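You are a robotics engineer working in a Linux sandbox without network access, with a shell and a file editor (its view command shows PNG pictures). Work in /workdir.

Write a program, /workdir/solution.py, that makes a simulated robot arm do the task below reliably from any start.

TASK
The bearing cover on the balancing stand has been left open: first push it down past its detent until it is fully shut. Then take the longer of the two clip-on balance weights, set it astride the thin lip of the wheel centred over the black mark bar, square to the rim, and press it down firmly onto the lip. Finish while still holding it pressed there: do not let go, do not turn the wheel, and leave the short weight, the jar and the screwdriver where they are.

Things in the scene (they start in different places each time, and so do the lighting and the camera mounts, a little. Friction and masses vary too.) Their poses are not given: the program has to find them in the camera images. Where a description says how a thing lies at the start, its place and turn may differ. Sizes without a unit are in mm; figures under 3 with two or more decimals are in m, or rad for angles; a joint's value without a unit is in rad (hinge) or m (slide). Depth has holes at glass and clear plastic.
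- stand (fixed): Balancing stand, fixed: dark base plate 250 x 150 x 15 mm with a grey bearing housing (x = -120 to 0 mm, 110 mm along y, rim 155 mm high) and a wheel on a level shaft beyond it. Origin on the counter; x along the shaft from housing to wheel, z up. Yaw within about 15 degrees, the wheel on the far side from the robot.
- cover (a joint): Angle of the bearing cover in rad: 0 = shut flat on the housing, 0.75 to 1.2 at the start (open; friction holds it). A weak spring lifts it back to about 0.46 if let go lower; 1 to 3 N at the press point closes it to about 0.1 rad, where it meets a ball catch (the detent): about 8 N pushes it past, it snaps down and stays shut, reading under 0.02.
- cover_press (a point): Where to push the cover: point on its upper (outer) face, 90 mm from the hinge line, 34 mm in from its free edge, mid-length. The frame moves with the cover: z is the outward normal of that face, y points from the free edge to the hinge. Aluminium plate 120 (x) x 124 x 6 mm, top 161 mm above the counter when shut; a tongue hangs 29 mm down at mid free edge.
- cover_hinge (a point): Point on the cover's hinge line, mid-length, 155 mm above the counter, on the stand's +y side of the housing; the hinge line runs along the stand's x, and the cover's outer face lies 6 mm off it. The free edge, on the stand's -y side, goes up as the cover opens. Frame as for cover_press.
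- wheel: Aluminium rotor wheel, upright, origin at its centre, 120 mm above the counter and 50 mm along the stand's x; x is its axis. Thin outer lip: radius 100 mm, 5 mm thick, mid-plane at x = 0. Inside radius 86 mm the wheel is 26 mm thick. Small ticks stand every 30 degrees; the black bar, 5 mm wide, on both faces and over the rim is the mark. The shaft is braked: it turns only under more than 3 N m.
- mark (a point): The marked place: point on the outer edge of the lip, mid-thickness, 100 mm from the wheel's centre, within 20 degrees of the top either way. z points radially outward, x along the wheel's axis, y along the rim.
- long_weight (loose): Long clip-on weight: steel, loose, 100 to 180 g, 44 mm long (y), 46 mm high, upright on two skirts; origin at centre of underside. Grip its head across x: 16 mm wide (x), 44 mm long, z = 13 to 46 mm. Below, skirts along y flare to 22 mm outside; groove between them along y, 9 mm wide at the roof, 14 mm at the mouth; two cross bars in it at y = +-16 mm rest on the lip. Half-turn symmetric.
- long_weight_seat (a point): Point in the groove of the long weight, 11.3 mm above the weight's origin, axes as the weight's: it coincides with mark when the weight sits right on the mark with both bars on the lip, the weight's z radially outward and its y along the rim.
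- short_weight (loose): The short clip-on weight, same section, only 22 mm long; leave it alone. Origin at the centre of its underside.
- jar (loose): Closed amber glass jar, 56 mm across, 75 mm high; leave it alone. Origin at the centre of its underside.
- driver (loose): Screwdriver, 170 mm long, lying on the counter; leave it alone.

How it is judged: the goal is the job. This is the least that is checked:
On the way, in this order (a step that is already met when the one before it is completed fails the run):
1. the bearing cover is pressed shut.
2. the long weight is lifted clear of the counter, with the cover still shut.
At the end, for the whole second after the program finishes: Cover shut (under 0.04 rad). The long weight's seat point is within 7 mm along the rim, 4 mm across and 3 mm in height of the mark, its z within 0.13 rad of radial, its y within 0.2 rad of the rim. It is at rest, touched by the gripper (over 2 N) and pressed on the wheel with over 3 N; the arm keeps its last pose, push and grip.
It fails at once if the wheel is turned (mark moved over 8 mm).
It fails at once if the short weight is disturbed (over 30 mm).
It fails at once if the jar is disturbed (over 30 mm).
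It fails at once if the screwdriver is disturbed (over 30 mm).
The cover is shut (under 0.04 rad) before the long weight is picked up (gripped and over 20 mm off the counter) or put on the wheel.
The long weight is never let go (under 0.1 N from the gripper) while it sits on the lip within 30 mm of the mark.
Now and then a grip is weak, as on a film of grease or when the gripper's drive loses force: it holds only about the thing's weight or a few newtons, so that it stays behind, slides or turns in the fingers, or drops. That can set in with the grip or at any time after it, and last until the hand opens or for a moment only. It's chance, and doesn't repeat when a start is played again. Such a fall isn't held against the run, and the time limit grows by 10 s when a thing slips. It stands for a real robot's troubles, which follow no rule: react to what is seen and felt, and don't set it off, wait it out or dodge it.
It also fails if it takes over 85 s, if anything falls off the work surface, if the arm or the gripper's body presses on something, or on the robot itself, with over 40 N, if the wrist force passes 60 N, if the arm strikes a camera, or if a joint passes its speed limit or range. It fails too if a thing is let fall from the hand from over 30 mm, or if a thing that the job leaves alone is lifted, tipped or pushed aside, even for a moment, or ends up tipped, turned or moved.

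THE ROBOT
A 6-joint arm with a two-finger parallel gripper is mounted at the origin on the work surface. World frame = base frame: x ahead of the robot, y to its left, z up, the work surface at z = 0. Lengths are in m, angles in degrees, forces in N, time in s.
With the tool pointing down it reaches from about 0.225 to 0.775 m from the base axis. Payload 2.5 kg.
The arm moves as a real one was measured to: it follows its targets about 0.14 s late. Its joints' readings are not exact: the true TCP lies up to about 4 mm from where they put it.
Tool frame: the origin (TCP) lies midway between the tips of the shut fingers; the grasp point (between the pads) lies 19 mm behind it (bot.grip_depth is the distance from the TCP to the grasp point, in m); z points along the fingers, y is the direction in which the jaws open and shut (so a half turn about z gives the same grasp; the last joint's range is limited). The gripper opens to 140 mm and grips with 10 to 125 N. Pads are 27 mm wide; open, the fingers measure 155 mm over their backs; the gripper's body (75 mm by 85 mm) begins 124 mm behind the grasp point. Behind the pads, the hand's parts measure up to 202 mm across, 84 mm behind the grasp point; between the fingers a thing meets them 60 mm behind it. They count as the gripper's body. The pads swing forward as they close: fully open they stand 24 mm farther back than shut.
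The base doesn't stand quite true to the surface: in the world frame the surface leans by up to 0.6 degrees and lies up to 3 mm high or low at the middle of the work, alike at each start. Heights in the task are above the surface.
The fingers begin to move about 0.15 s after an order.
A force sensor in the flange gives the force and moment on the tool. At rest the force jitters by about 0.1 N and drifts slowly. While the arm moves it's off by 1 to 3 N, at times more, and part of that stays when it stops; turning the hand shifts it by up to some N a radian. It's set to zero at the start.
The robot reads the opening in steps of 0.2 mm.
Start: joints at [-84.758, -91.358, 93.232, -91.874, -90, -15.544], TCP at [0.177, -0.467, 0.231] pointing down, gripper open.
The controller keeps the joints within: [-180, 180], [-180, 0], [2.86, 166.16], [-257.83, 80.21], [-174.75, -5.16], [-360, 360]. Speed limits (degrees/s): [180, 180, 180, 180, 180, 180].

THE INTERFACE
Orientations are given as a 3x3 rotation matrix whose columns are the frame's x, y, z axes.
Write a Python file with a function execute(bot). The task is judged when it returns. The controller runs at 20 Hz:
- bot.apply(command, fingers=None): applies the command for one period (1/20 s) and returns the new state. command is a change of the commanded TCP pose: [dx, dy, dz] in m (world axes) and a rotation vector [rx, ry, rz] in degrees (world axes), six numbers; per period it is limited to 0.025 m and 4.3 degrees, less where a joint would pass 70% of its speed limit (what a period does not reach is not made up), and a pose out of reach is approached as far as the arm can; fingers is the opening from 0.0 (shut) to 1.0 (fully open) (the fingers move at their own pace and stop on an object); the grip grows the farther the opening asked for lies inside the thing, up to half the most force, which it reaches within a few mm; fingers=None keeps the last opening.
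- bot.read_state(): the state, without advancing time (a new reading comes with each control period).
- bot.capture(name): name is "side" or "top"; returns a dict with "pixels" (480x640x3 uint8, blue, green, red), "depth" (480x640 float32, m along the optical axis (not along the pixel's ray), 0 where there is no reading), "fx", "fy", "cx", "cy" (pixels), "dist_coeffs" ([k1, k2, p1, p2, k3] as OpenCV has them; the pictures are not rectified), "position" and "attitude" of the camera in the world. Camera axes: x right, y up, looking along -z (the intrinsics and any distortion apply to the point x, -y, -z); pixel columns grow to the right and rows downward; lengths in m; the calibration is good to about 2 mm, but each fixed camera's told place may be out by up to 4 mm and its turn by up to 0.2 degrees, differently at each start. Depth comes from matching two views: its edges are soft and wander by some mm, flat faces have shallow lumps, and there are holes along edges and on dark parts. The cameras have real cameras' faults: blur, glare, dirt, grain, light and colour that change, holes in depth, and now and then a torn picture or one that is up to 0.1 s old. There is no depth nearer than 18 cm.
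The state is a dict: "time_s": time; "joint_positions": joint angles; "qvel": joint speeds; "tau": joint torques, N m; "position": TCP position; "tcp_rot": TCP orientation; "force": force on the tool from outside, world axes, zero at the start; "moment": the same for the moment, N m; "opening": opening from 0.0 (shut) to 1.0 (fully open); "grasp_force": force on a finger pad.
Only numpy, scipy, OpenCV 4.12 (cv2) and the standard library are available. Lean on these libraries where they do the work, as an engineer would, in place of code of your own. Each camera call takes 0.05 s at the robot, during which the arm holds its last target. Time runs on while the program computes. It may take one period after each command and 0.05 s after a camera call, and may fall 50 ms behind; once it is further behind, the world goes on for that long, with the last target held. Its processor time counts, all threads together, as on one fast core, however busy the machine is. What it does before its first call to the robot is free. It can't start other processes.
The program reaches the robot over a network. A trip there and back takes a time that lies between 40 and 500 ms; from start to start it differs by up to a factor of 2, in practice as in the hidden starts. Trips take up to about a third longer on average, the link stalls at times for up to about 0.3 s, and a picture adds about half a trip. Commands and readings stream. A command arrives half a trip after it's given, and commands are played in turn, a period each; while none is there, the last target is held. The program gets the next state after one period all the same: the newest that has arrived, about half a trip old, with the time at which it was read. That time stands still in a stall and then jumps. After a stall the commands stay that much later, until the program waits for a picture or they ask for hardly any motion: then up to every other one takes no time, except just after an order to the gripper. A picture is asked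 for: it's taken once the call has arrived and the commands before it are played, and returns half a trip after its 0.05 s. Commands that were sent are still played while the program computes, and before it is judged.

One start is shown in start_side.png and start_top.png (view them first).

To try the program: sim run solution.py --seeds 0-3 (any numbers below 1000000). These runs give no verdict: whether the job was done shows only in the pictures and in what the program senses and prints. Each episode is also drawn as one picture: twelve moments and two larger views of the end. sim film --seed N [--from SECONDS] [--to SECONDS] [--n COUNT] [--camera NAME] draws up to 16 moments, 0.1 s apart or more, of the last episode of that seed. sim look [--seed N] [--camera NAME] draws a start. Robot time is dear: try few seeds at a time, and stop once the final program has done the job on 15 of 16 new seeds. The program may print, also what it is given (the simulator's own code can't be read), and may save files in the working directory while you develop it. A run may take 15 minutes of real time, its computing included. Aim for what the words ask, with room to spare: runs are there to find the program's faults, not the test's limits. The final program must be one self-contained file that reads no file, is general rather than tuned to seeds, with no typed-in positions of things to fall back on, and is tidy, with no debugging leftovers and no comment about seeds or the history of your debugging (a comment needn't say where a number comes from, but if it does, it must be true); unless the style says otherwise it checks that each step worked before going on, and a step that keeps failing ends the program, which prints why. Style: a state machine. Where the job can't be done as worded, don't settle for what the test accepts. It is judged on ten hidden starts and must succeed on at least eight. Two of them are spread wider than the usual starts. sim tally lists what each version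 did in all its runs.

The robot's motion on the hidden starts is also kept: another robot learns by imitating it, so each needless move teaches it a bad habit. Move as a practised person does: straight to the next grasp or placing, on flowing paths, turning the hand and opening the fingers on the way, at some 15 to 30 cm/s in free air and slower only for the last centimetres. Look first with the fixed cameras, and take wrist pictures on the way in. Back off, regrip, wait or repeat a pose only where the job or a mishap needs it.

View /workdir/start_side.png

View /workdir/start_top.png

```bash
cd /workdir; ls -la; sim --help; sim run --help; sim look --help; sim film --help; python3 -c "import numpy,scipy,cv2;print(numpy.__version__,scipy.__version__,cv2.__version__)"; nproc; python3 -c "import matplotlib"
```

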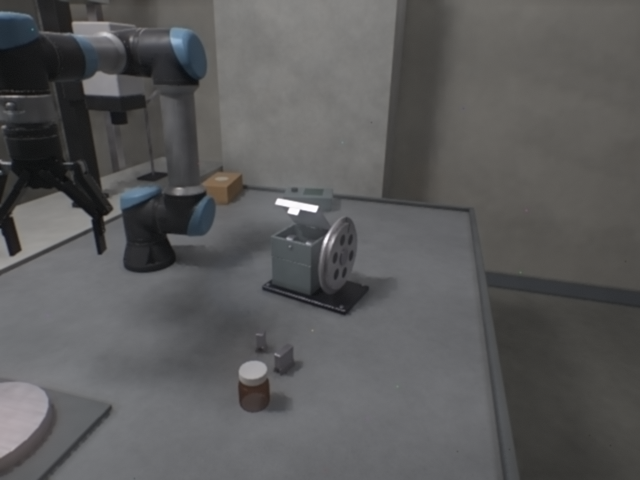

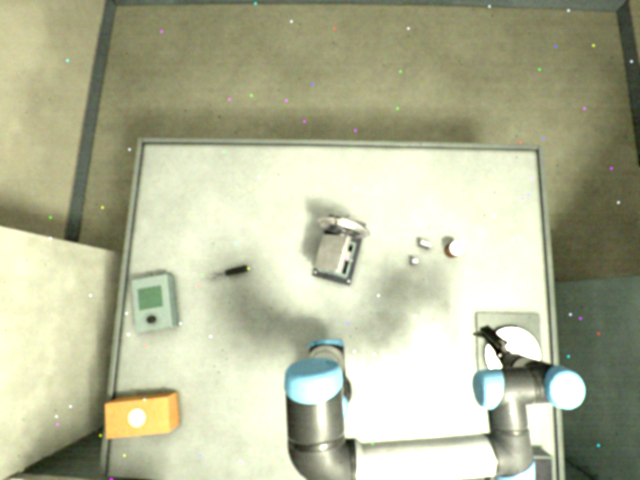

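```text
total 632
drwxr-xr-x  3 agent agent   4096 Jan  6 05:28 .
drwxr-xr-x 23 root  root    4096 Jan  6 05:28 ..
drwxr-xr-x  2 agent agent   4096 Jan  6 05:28 pics
-rw-r--r--  1 agent agent 273713 Jan  1  1970 start_side.png
-rw-r--r--  1 agent agent 356781 Jan  1  1970 start_top.png
usage: sim [-h] {run,look,film,tally} ...

positional arguments:
  {run,look,film,tally}

options:
  -h, --help            show this help message and exit
usage: sim run [-h] [--seeds SEEDS] [--film] program

positional arguments:
  program

options:
  -h, --help     show this help message and exit
  --seeds SEEDS
  --film
usage: sim look [-h] [--seed SEED] [--camera CAMERA]

options:
  -h, --help       show this help message and exit
  --seed SEED
  --camera CAMERA
usage: sim film [-h] [--seed SEED] [--from START] [--to STOP] [--n N]
                [--camera CAMERA]

options:
  -h, --help       show this help message and exit
  --seed SEED
  --from START
  --to STOP
  --n N
  --camera CAMERA
2.3.5 1.16.1 4.12.0
4
Traceback (most recent call last):
  File "<string>", line 1, in <module>
    import matplotlib
ModuleNotFoundError: No module named 'matplotlib'
```

```bash
cd /workdir; mkdir -p data; cat > collect.py <<'EOF'
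import pickle, time, os, numpy as np
def execute(bot):
    s=bot.read_state(); print(s, bot.grip_depth, [a for a in dir(bot) if not a.startswith('_')])
    out={'state':s,'side':[],'top':[]}
    for i in range(4):
        for n in ('side','top'):
            out[n].append(bot.capture(n)); print(n,bot.read_state()['time_s'])
    for n in ('side','top'):
        print({k:v for k,v in out[n][0].items() if k not in('pixels','depth')})
    k=len(os.listdir('data'))
    pickle.dump(out,open('data/c%03d.pkl'%k,'wb'))
EOF
sim run collect.py --seeds 0-1; ls data pics; sim look --seed 2; sim tally
```

```text
seed 0: ran (3.66 s)
  peaks (forces smoothed over 0.04 s; joint_speed as a share of its limit): {'wrist_N': 0.03, 'joint_speed': 0.0}
  printed:
    {'time_s': 0.0, 'joint_positions': array([-84.75764663, -91.35812043,  93.23169242, -91.87378245,
           -90.00021046, -15.54480335]), 'qvel': array([ 0.02752568, -0.02814391, -0.0775612 , -0.00718213, -0.03365448,
            0.01138765]), 'tau': array([-1.61150886e-01, -2.23154352e+01, -2.37109131e+01, -2.66140043e+00,
           -8.28564277e-03,  7.86524513e-03]), 'position': array([ 0.17745225, -0.46746032,  0.23119886]), 'tcp_rot': array([[ 3.54897405e-01, -9.34905253e-01, -3.32222452e-06],
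           [-9.34905253e-01, -3.54897405e-01, -3.99345661e-06],
           [ 2.55445470e-06,  4.52323254e-06, -1.00000000e+00]]), 'force': array([0., 0., 0.]), 'moment': array([-4.12336059e-05, -5.80170008e-04,  3.50950871e-04]), 'grasp_force': 0.0, 'opening': 1.0004499999999998} 0.0188 ['PlanningError', 'apply', 'capture', 'grip_depth', 'read_state']
    side 0.2167
    top 0.5083
    side 0.8083
    top 1.1083
    side 1.3917
    top 1.6917
    side 1.9917
    top 2.275
    {'fx': 438.34666666666664, 'fy': 438.34666666666664, 'cx': 319.5, 'cy': 239.5, 'dist_coeffs': array([-0.05,  0.06,  0.  ,  0.  ,  0.  ]), 'position': array([ 0.81855326, -1.0475865 ,  0.54410188]), 'attitude': array([[ 0.96149587, -0.10689214,  0.25317931],
           [ 0.27437884,  0.32123551, -0.90637961],
           [ 0.01555467,  0.9409473 ,  0.33819556]])}
    {'fx': 335.14285714285717, 'fy': 335.14285714285717, 'cx': 330.92857142857144, 'cy': 247.21428571428572, 'dist_coeffs': array([-0.0305,  0.    ,  0.    ,  0.    ,  0.    ]), 'position': array([ 0.31498754, -0.02166304,  1.27847332]), 'attitude': array([[-0.00587071,  0.98265627, -0.18534345],
           [-0.99996945, -0.00672554, -0.00398376],
           [-0.0051612 ,  0.1853144 ,  0.98266573]])}
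seed 1: ran (4.19 s)
  peaks (forces smoothed over 0.04 s; joint_speed as a share of its limit): {'wrist_N': 0.03, 'joint_speed': 0.0}
  printed:
    {'time_s': 0.0, 'joint_positions': array([-84.75764663, -91.35812043,  93.23169242, -91.87378245,
           -90.00021046, -15.5441158 ]), 'qvel': array([-0.02208453,  0.00682782, -0.0669802 ,  0.01968982,  0.10439524,
            0.07398434]), 'tau': array([-1.56897178e-01, -2.23411573e+01, -2.37012047e+01, -2.65848736e+00,
            1.33903074e-02,  1.82856668e-02]), 'position': array([ 0.17745225, -0.46746032,  0.23119886]), 'tcp_rot': array([[ 3.54886186e-01, -9.34909512e-01, -3.32222452e-06],
           [-9.34909512e-01, -3.54886186e-01, -3.99345661e-06],
           [ 2.55450898e-06,  4.52320189e-06, -1.00000000e+00]]), 'force': array([0., 0., 0.]), 'moment': array([0.0067245 , 0.00448274, 0.00253387]), 'grasp_force': 0.0, 'opening': 1.0004499999999998} 0.0188 ['PlanningError', 'apply', 'capture', 'grip_depth', 'read_state']
    side 0.2583
    top 0.6167
    side 0.975
    top 1.3333
    side 1.7
    top 2.05
    side 2.425
    top 2.7917
    {'fx': 438.34666666666664, 'fy': 438.34666666666664, 'cx': 319.5, 'cy': 239.5, 'dist_coeffs': array([-0.05,  0.06,  0.  ,  0.  ,  0.  ]), 'position': array([ 0.81803201, -1.03314971,  0.55838057]), 'attitude': array([[ 0.96442874, -0.07339056,  0.25395084],
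           [ 0.26348064,  0.34441888, -0.90108467],
           [-0.02133436,  0.93594309,  0.35150446]])}
    {'fx': 335.14285714285717, 'fy': 335.14285714285717, 'cx': 330.92857142857144, 'cy': 247.21428571428572, 'dist_coeffs': array([-0.0305,  0.    ,  0.    ,  0.    ,  0.    ]), 'position': array([ 0.29990386, -0.0120048 ,  1.30115515]), 'attitude': array([[-0.01987689,  0.98092655, -0.19335981],
           [-0.99974868, -0.02150599, -0.00632967],
           [-0.01036733,  0.1931854 ,  0.9811075 ]])}
2 run
data:
c000.pkl
c001.pkl

pics:
picture: /workdir/pics/look_1.png
version 1, collect.py: 2 runs, on seeds 0-1; peak wrist force 0 N, highest fall 0 mm, largest shift of a thing to be left alone 0 mm
The program as it stands hasn't run.
```

```bash
cd /workdir; cat > viz.py <<'EOF'
import pickle,sys,numpy as np,cv2
def cloud(c,depth=None):
    d=c['depth'] if depth is None else depth
    v,u=np.mgrid[:480,:640]
    K=np.array([[c['fx'],0,c['cx']],[0,c['fy'],c['cy']],[0,0,1]])
    n=cv2.undistortPoints(np.stack([u,v],-1).reshape(-1,1,2).astype(np.float64),K,c['dist_coeffs']).reshape(480,640,2)
    p=np.stack([n[...,0]*d,-n[...,1]*d,-d],-1)
    return p@c['attitude'].T+c['position']
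if __name__=='__main__':
    o=pickle.load(open(sys.argv[1],'rb'))
    rows=[]
    for n,(x0,y0,w,h,s) in (('side',(220,170,200,250,4)),('top',(290,180,200,125,4))):
        c=o[n][0]; P=cloud(c)
        z=cv2.applyColorMap(np.clip((P[...,2]+0.02)/0.26*255,0,255).astype(np.uint8),cv2.COLORMAP_TURBO); z[c['depth']==0]=0
        rows.append(np.hstack([cv2.resize(a[y0:y0+h,x0:x0+w],None,fx=s,fy=s,interpolation=cv2.INTER_CUBIC if i==0 else cv2.INTER_NEAREST) for i,a in enumerate((c['pixels'],z))]))
    cv2.imwrite('v.png',np.vstack(rows))
EOF
python3 viz.py data/c000.pkl; cp v.png v0.png; python3 viz.py data/c001.pkl
```

View /workdir/v0.png

View /workdir/v.png

View /workdir/pics/look_1.png

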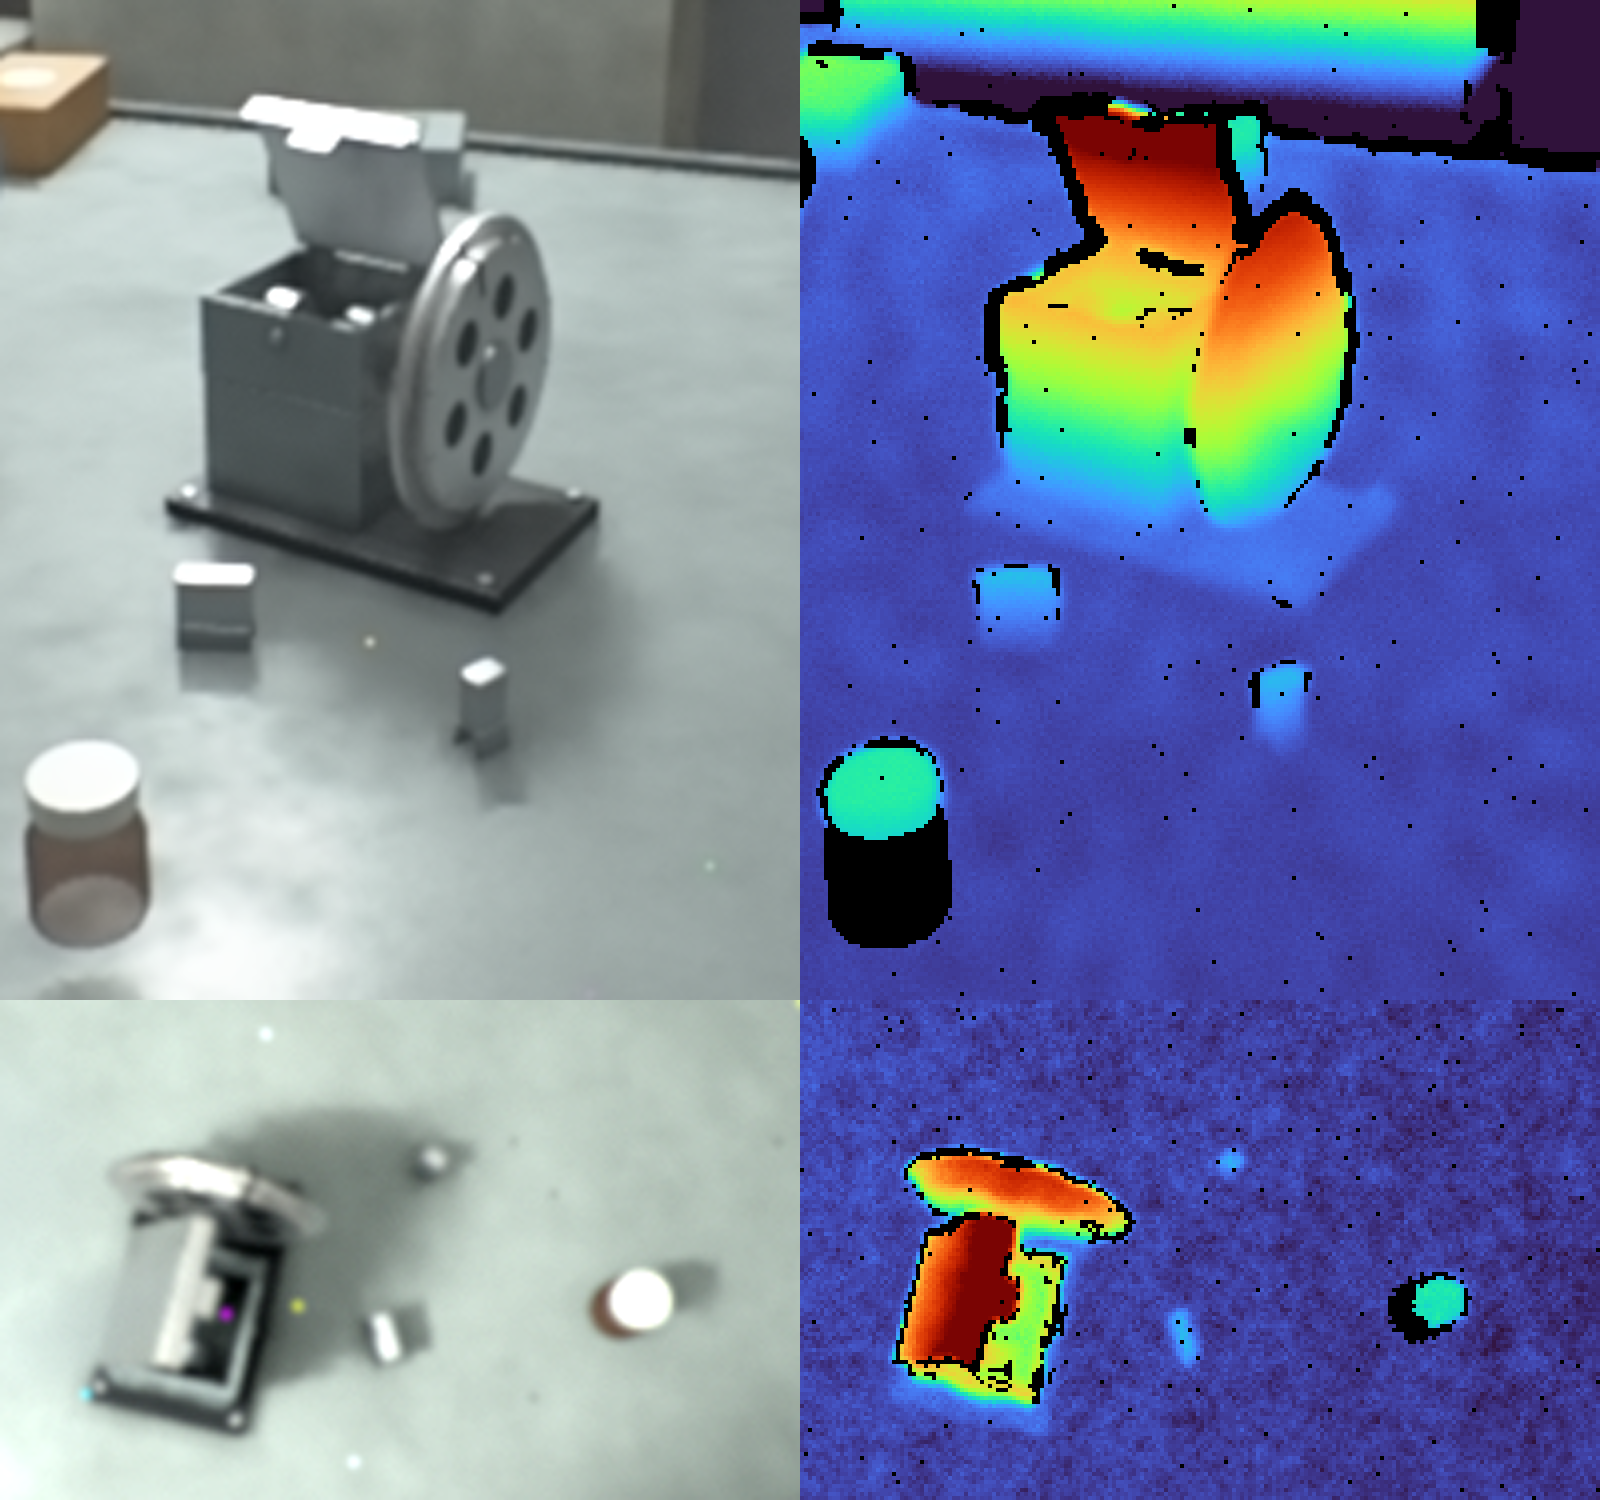

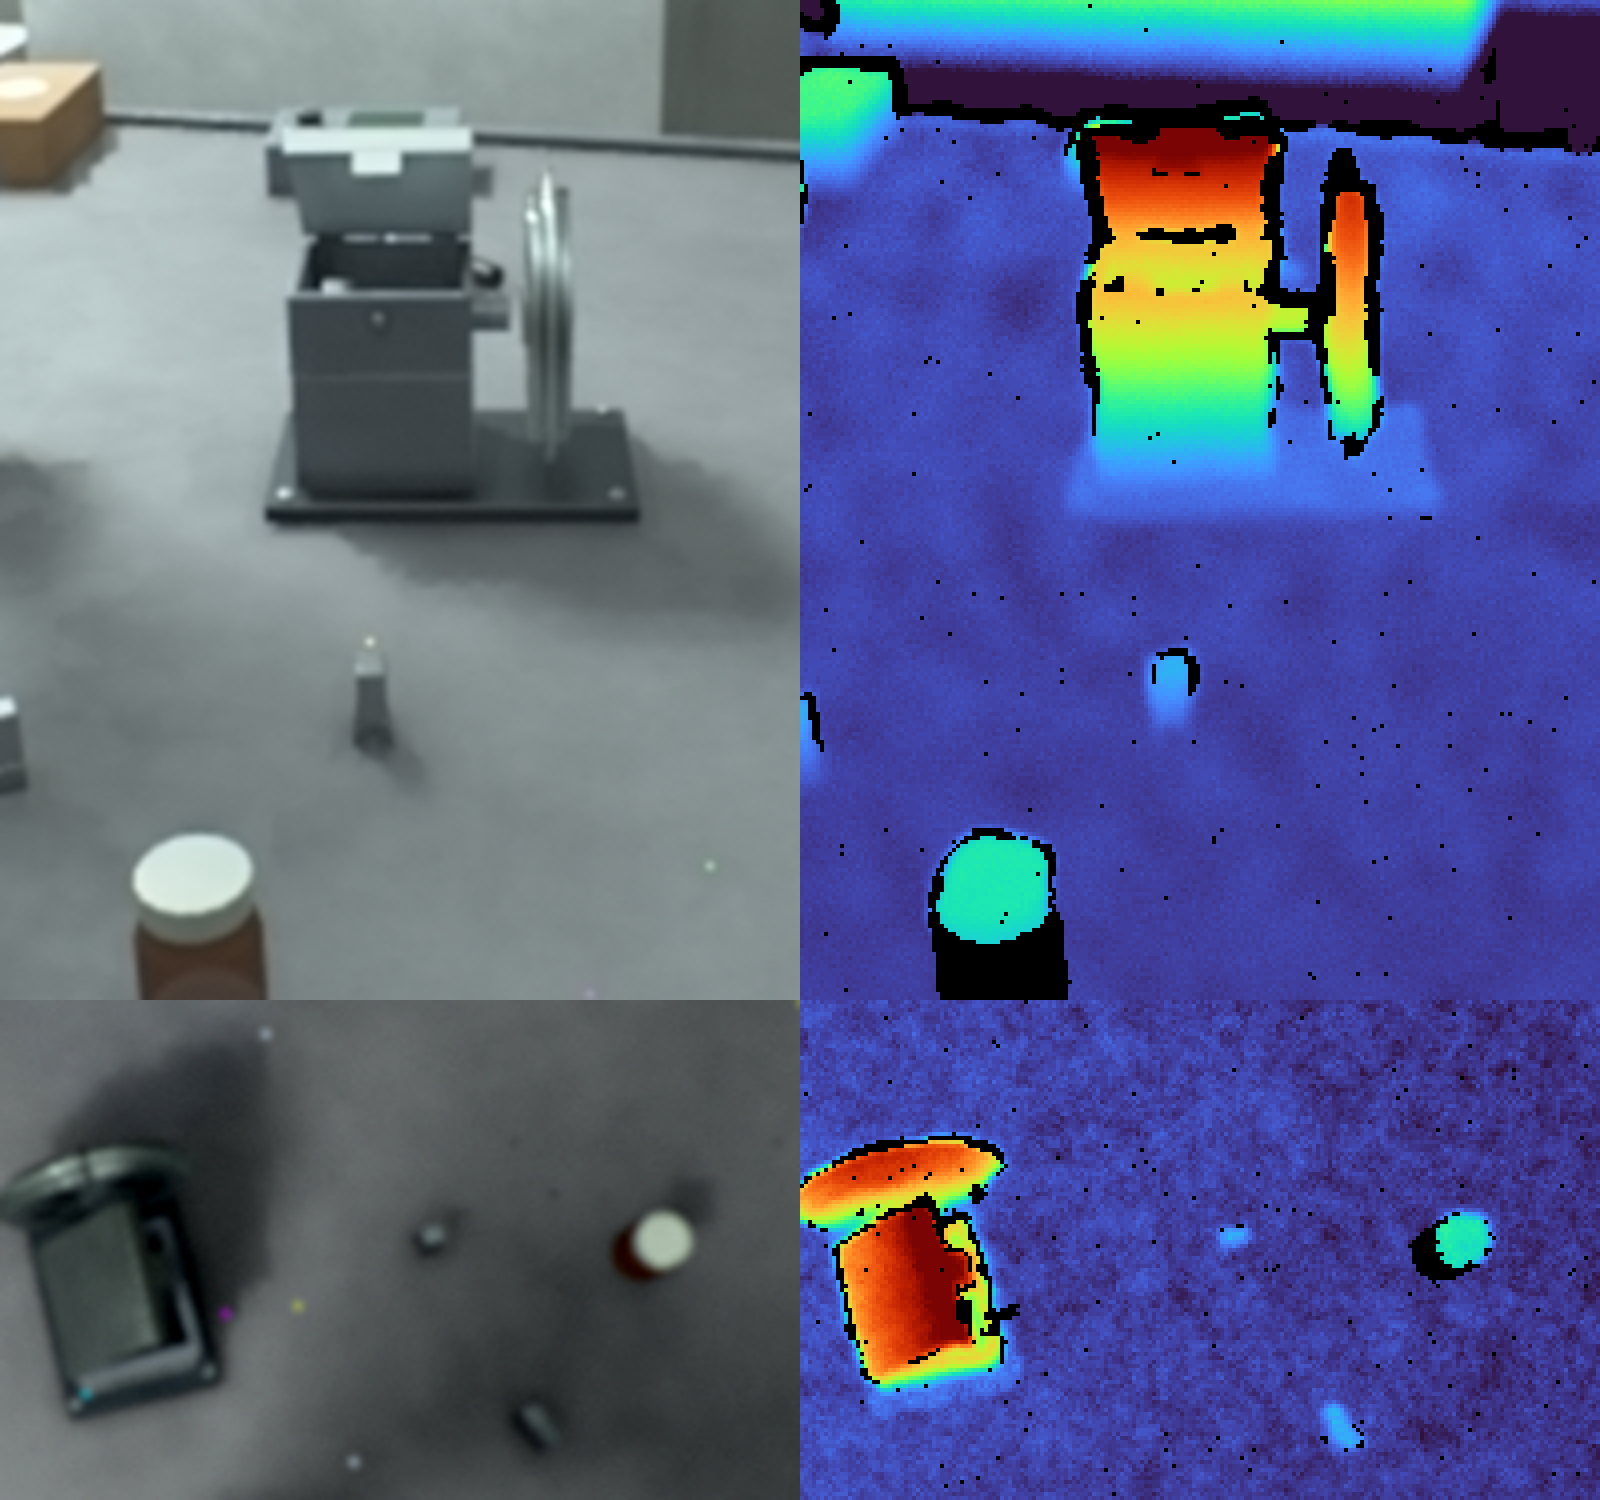

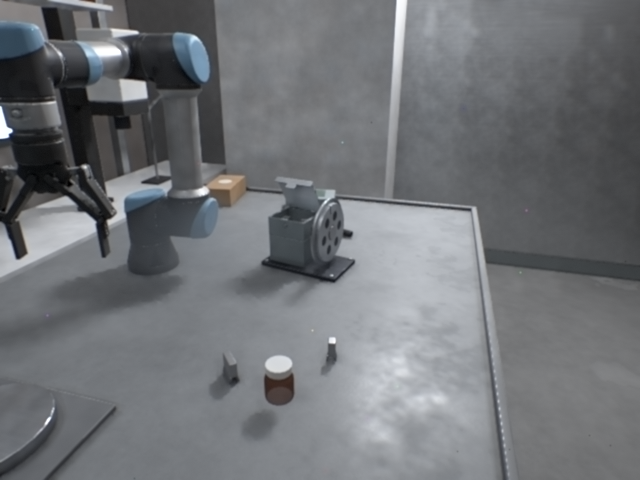

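```bash
cd /workdir; cat > collect.py <<'EOF'
import pickle, time, os, numpy as np
def execute(bot):
    out={'state':bot.read_state(),'side':[],'top':[]}
    for i in range(3):
        for n in ('side','top'):
            out[n].append(bot.capture(n))
    k=len(os.listdir('data'))
    print(k)
    pickle.dump(out,open('data/c%03d.pkl'%k,'wb'))
EOF
sim run collect.py --seeds 2-13 | grep -v peaks | tr '\n' ' '
cat > m.py <<'EOF'
import pickle,glob,numpy as np,cv2
T=[];S=[]
for f in sorted(glob.glob('data/c*.pkl'))[:14]:
    o=pickle.load(open(f,'rb'))
    T.append(cv2.resize(o['top'][0]['pixels'][180:310,270:480],None,fx=2.4,fy=2.4,interpolation=cv2.INTER_CUBIC))
    S.append(cv2.resize(o['side'][0]['pixels'][160:440,170:420],None,fx=1.6,fy=1.6,interpolation=cv2.INTER_CUBIC))
T+=[T[0]*0]*2;S+=[S[0]*0]
cv2.imwrite('v.png',np.vstack([np.hstack(T[i:i+4]) for i in range(0,16,4)]))
cv2.imwrite('v0.png',np.vstack([np.hstack(S[i:i+5]) for i in range(0,15,5)]))
EOF
python3 m.py
```

View /workdir/v.png

View /workdir/v0.png

```text
seed 2: ran (3.45 s)   printed:     2 seed 3: ran (3.68 s)   printed:     4 seed 4: ran (3.11 s)   printed:     3 seed 5: ran (4.16 s)   printed:     5 seed 6: ran (4.21 s)   printed:     7 seed 7: ran (2.96 s)   printed:     6 seed 8: ran (3.81 s)   printed:     8 seed 9: ran (4.18 s)   printed:     9 seed 10: ran (3.38 s)   printed:     10 seed 11: ran (3.23 s)   printed:     11 seed 12: ran (3.47 s)   printed:     12 seed 13: ran (3.51 s)   printed:     13 12 run
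```

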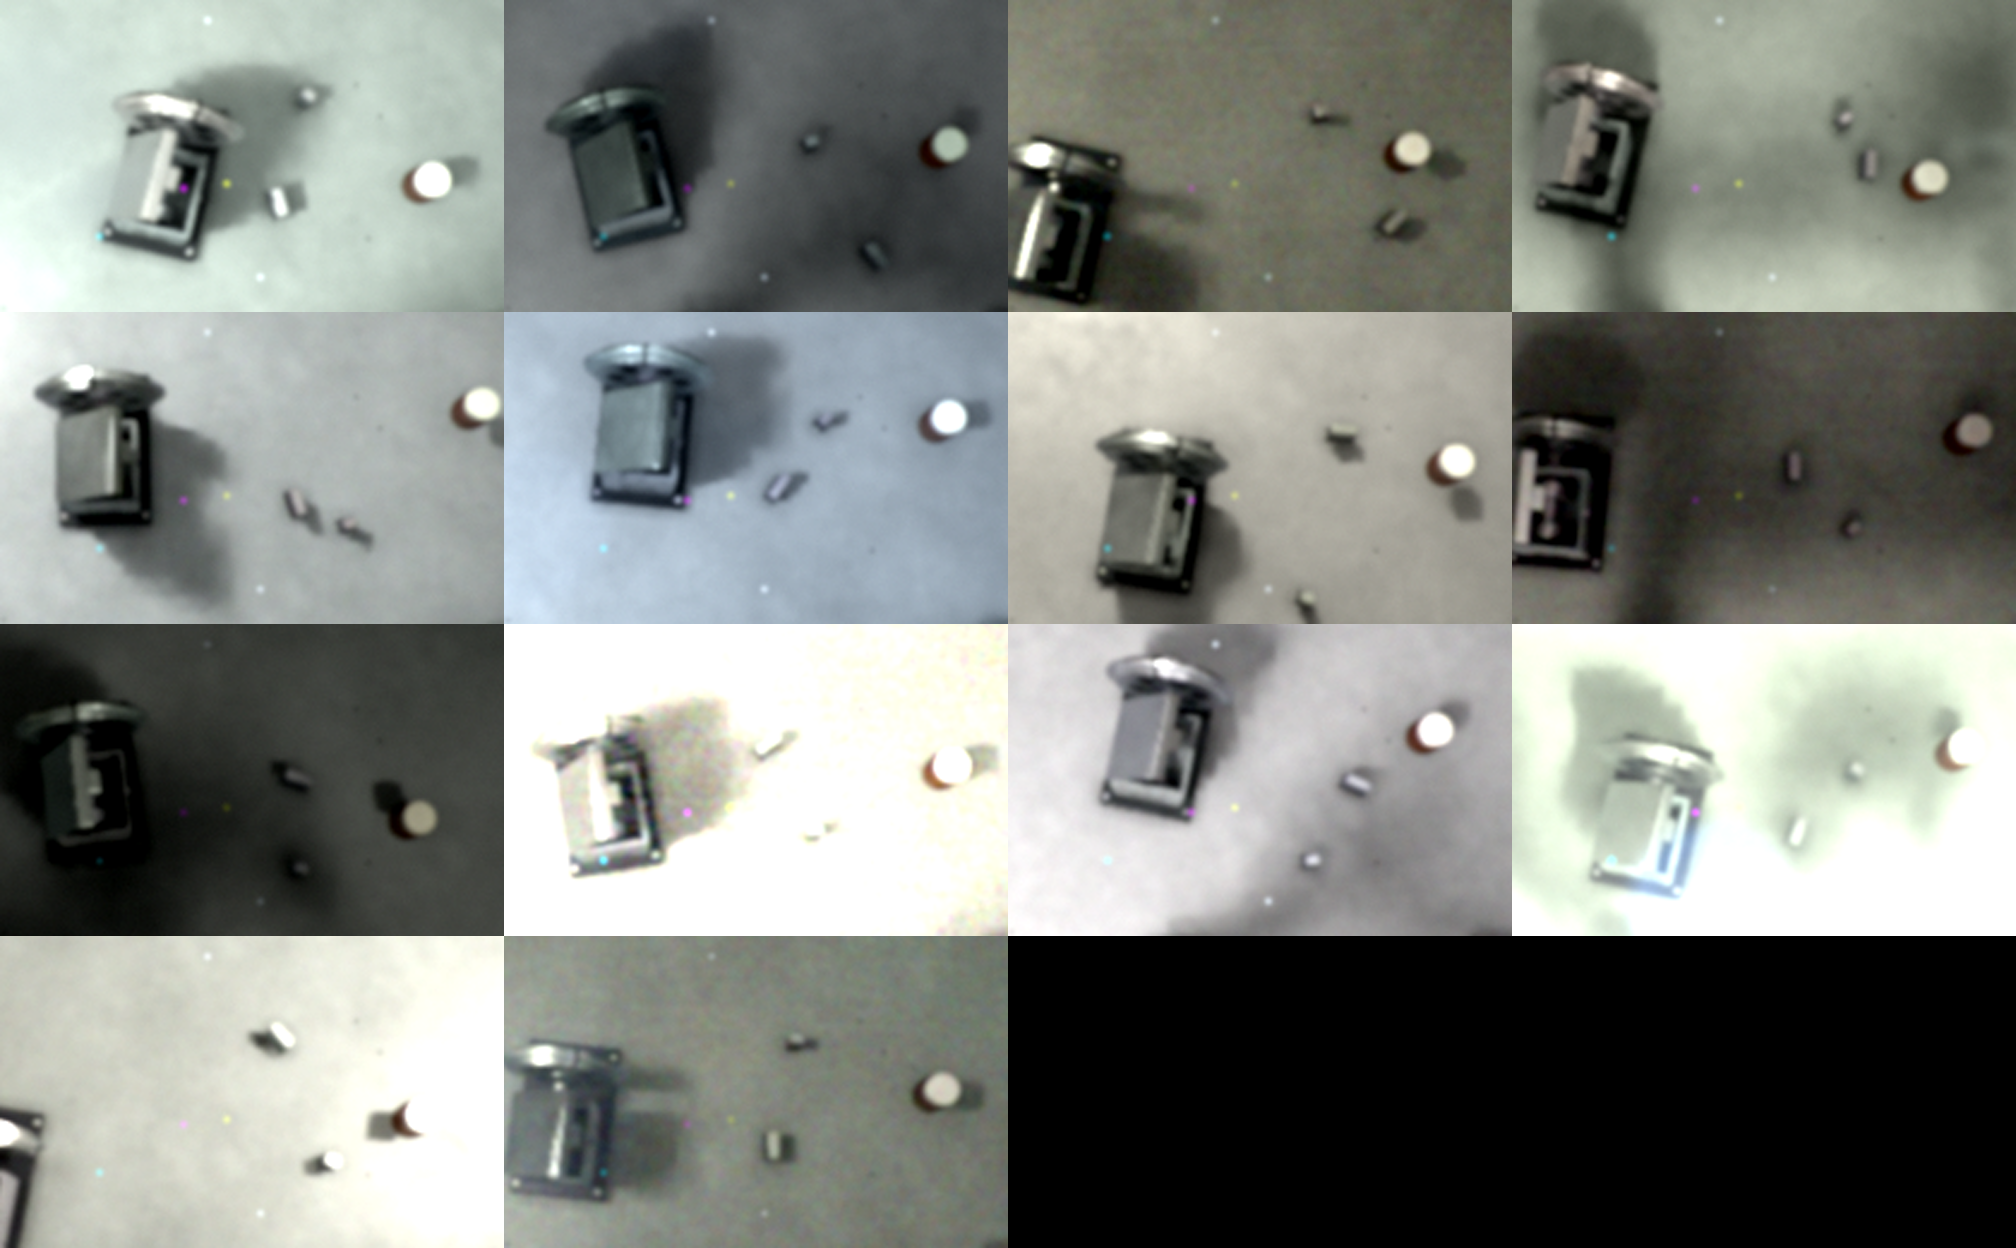

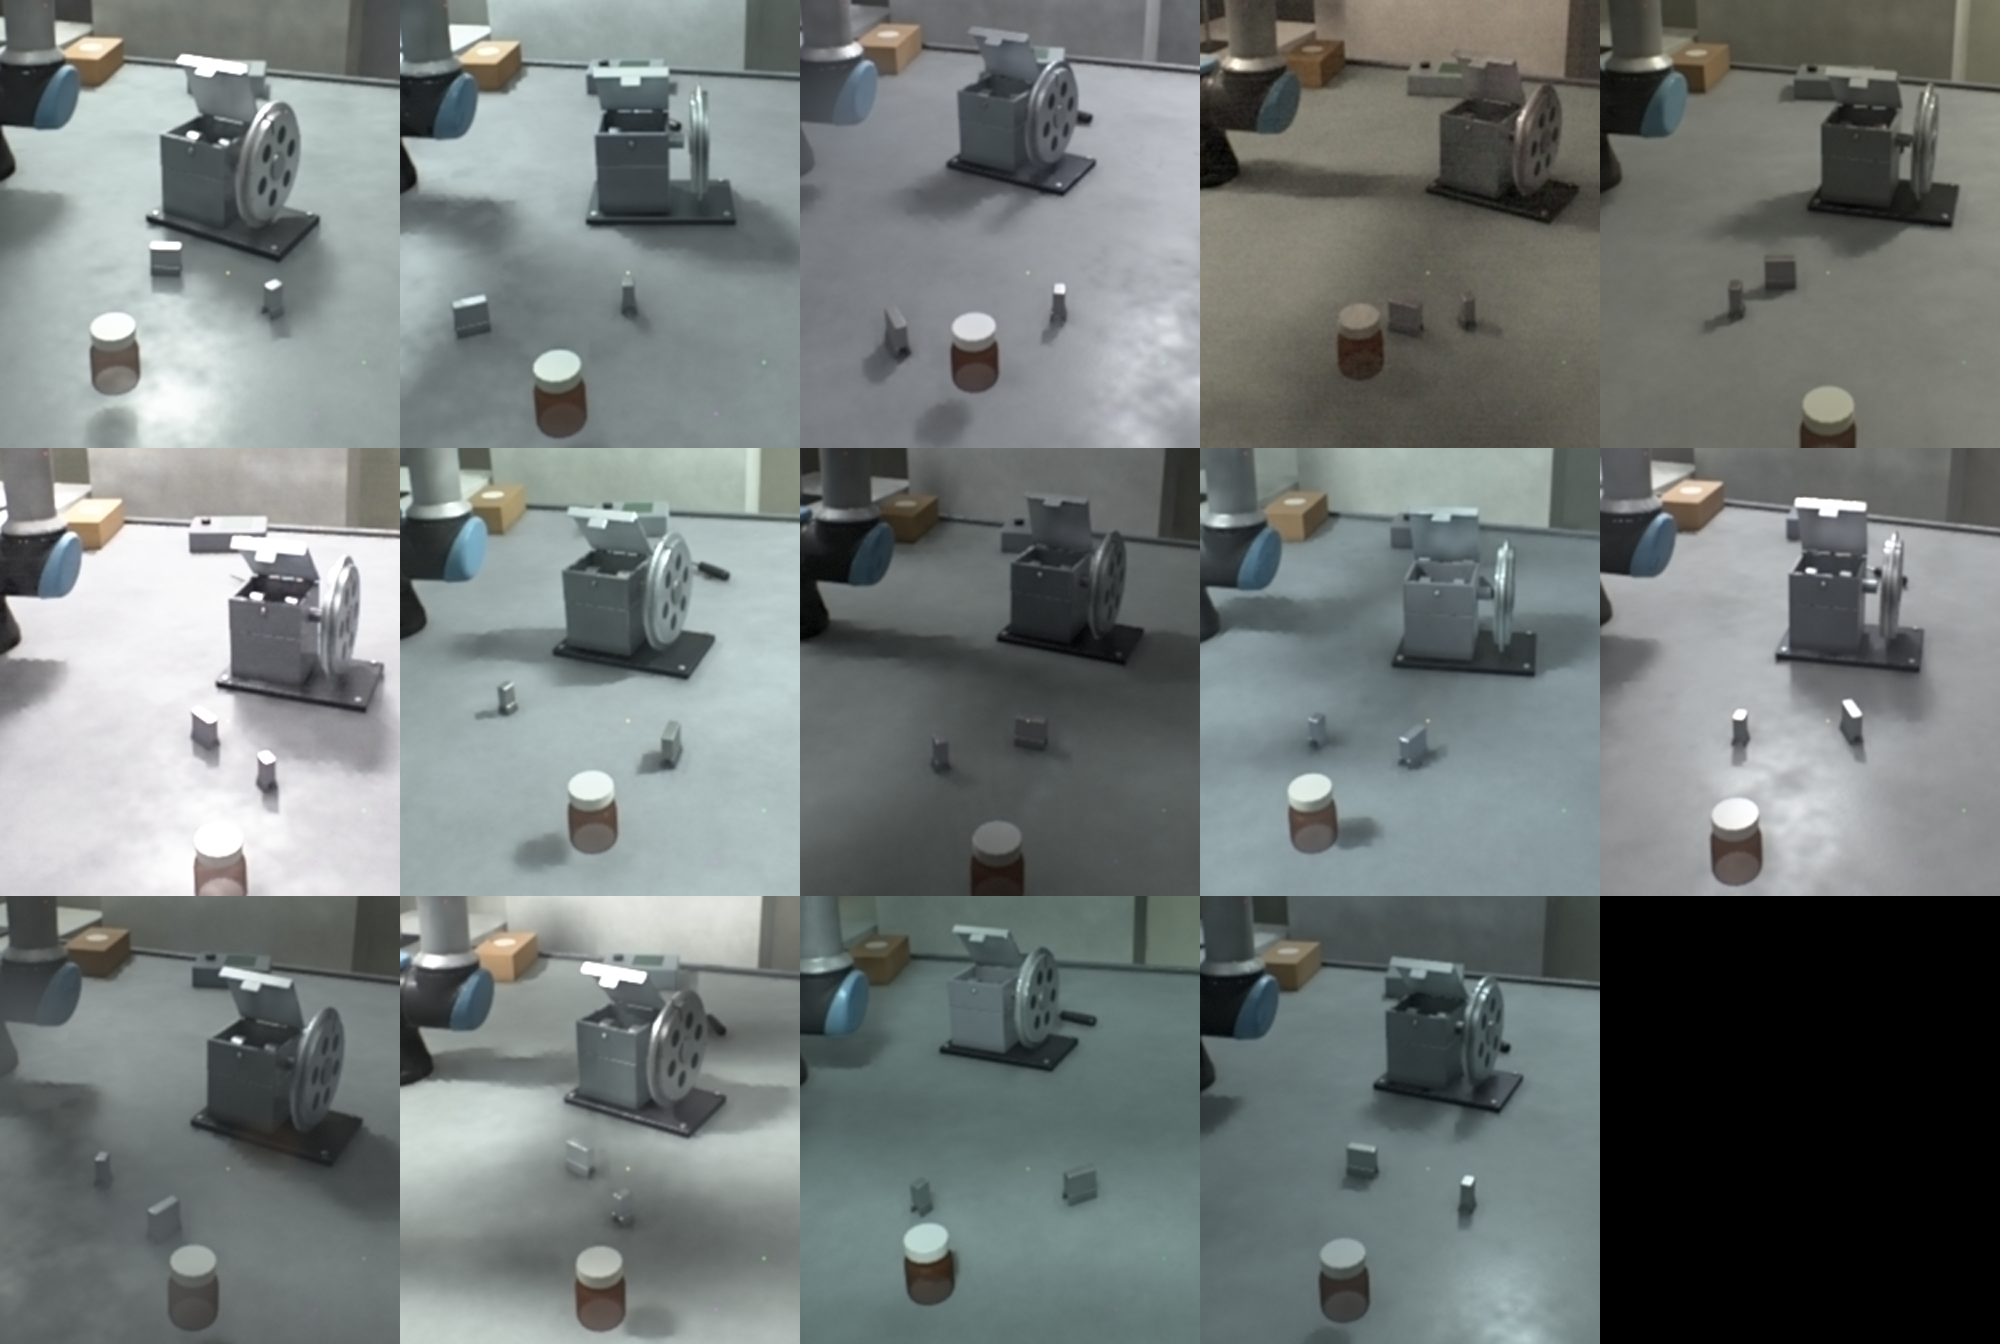

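```bash
cd /workdir; cat > q.py <<'EOF'
import pickle,glob,numpy as np,cv2
from viz import cloud
np.set_printoptions(precision=2,suppress=True,linewidth=160)
for f in sorted(glob.glob('data/c*.pkl')):
    o=pickle.load(open(f,'rb')); s=f[-7:-4]
    for n in('side','top'):
        Ps=[cloud(c) for c in o[n]]
        P=Ps[0]; m=(o[n][0]['depth']>0)&(o[n][1]['depth']>0)&(abs(P[...,2])<.015)&(P[...,0]>.25)&(P[...,0]<.8)&(abs(P[...,1]+.1)<.4)
        pl=[]
        for Q in Ps[:2]:
            p=Q[m]; k=np.ones(len(p),bool)
            A=np.c_[p[:,0]-.5,p[:,1]+.1,np.ones(len(p))]
            for i in range(3):
                w=np.linalg.lstsq(A[k],p[k,2],rcond=None)[0]; r=p[:,2]-A@w; k=abs(r)<2.5*r[k].std()
            pl.append(w*1e3)
        d=(Ps[0]-Ps[1])[m][:,2]
        s+=f" | {n} {pl[0]} {pl[1][2]:.2f} sd {r[k].std()*1e3:.2f} fr {1.48*np.median(abs(d))*1e3/1.414:.2f} mean {[int(c['pixels'].mean()) for c in o[n]]}"
    print(s)
EOF
python3 q.py
```

```text
000 | side [0.04 8.77 0.55] 0.72 sd 1.72 fr 1.35 mean [117, 117, 117, 117] | top [ 3.36  8.16 -2.72] -2.47 sd 3.62 fr 3.56 mean [148, 127, 130, 127]
001 | side [-1.34  6.81 -1.68] -1.95 sd 1.82 fr 1.35 mean [131, 132, 132, 132] | top [ 2.06 11.07 -2.33] -2.44 sd 3.71 fr 3.57 mean [89, 103, 103, 103]
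002 | side [ 5.85  8.84 -1.48] -1.16 sd 1.72 fr 1.39 mean [115, 115, 115] | top [ 4.08  7.96 -4.14] -4.23 sd 3.69 fr 3.62 mean [76, 69, 70]
003 | side [0.27 9.22 1.05] 1.17 sd 1.87 fr 1.43 mean [90, 90, 89] | top [ 2.39  6.41 -3.33] -3.31 sd 3.80 fr 3.70 mean [112, 111, 123]
004 | side [ 2.32  2.89 -3.71] -3.75 sd 1.79 fr 1.32 mean [95, 95, 95] | top [ 3.34  5.2  -1.1 ] -1.39 sd 3.59 fr 3.63 mean [122, 130, 122]
005 | side [ 3.17 10.09  3.04] 2.97 sd 1.79 fr 1.34 mean [169, 169, 169] | top [2.84 6.47 0.91] 0.81 sd 3.64 fr 3.62 mean [138, 138, 138]
006 | side [2.33 6.75 0.9 ] 0.92 sd 1.81 fr 1.33 mean [146, 145, 145] | top [5.05 5.46 0.07] -0.11 sd 3.55 fr 3.51 mean [114, 114, 114]
007 | side [ 6.02  6.14 -0.12] -0.16 sd 1.83 fr 1.41 mean [89, 89, 89] | top [3.26 4.21 2.96] 2.81 sd 3.62 fr 3.60 mean [75, 79, 81]
008 | side [ 2.05  5.1  -2.4 ] -2.51 sd 1.86 fr 1.45 mean [122, 122, 122] | top [1.65 7.99 0.88] 1.13 sd 3.67 fr 3.64 mean [23, 22, 22]
009 | side [-0.16 10.39  1.45] 1.78 sd 1.84 fr 1.43 mean [116, 115, 115] | top [2.95 7.56 2.91] 2.93 sd 3.73 fr 3.60 mean [187, 186, 179]
010 | side [ 0.47 10.96  3.88] 3.55 sd 1.84 fr 1.39 mean [93, 95, 92] | top [1.86 8.74 1.84] 1.55 sd 3.75 fr 3.64 mean [143, 141, 141]
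011 | side [0.56 9.19 3.93] 3.85 sd 1.85 fr 1.39 mean [142, 132, 132] | top [-1.24  5.45  0.45] 0.55 sd 3.75 fr 3.74 mean [220, 222, 218]
012 | side [1.55 7.59 2.88] 2.78 sd 1.76 fr 1.40 mean [99, 99, 101] | top [ 5.04  9.73 -2.82] -2.84 sd 3.70 fr 3.60 mean [145, 145, 145]
013 | side [-0.47  5.61  0.83] 0.93 sd 1.78 fr 1.41 mean [88, 88, 88] | top [5.01 5.68 7.73] 7.80 sd 3.62 fr 3.46 mean [87, 91, 83]
```

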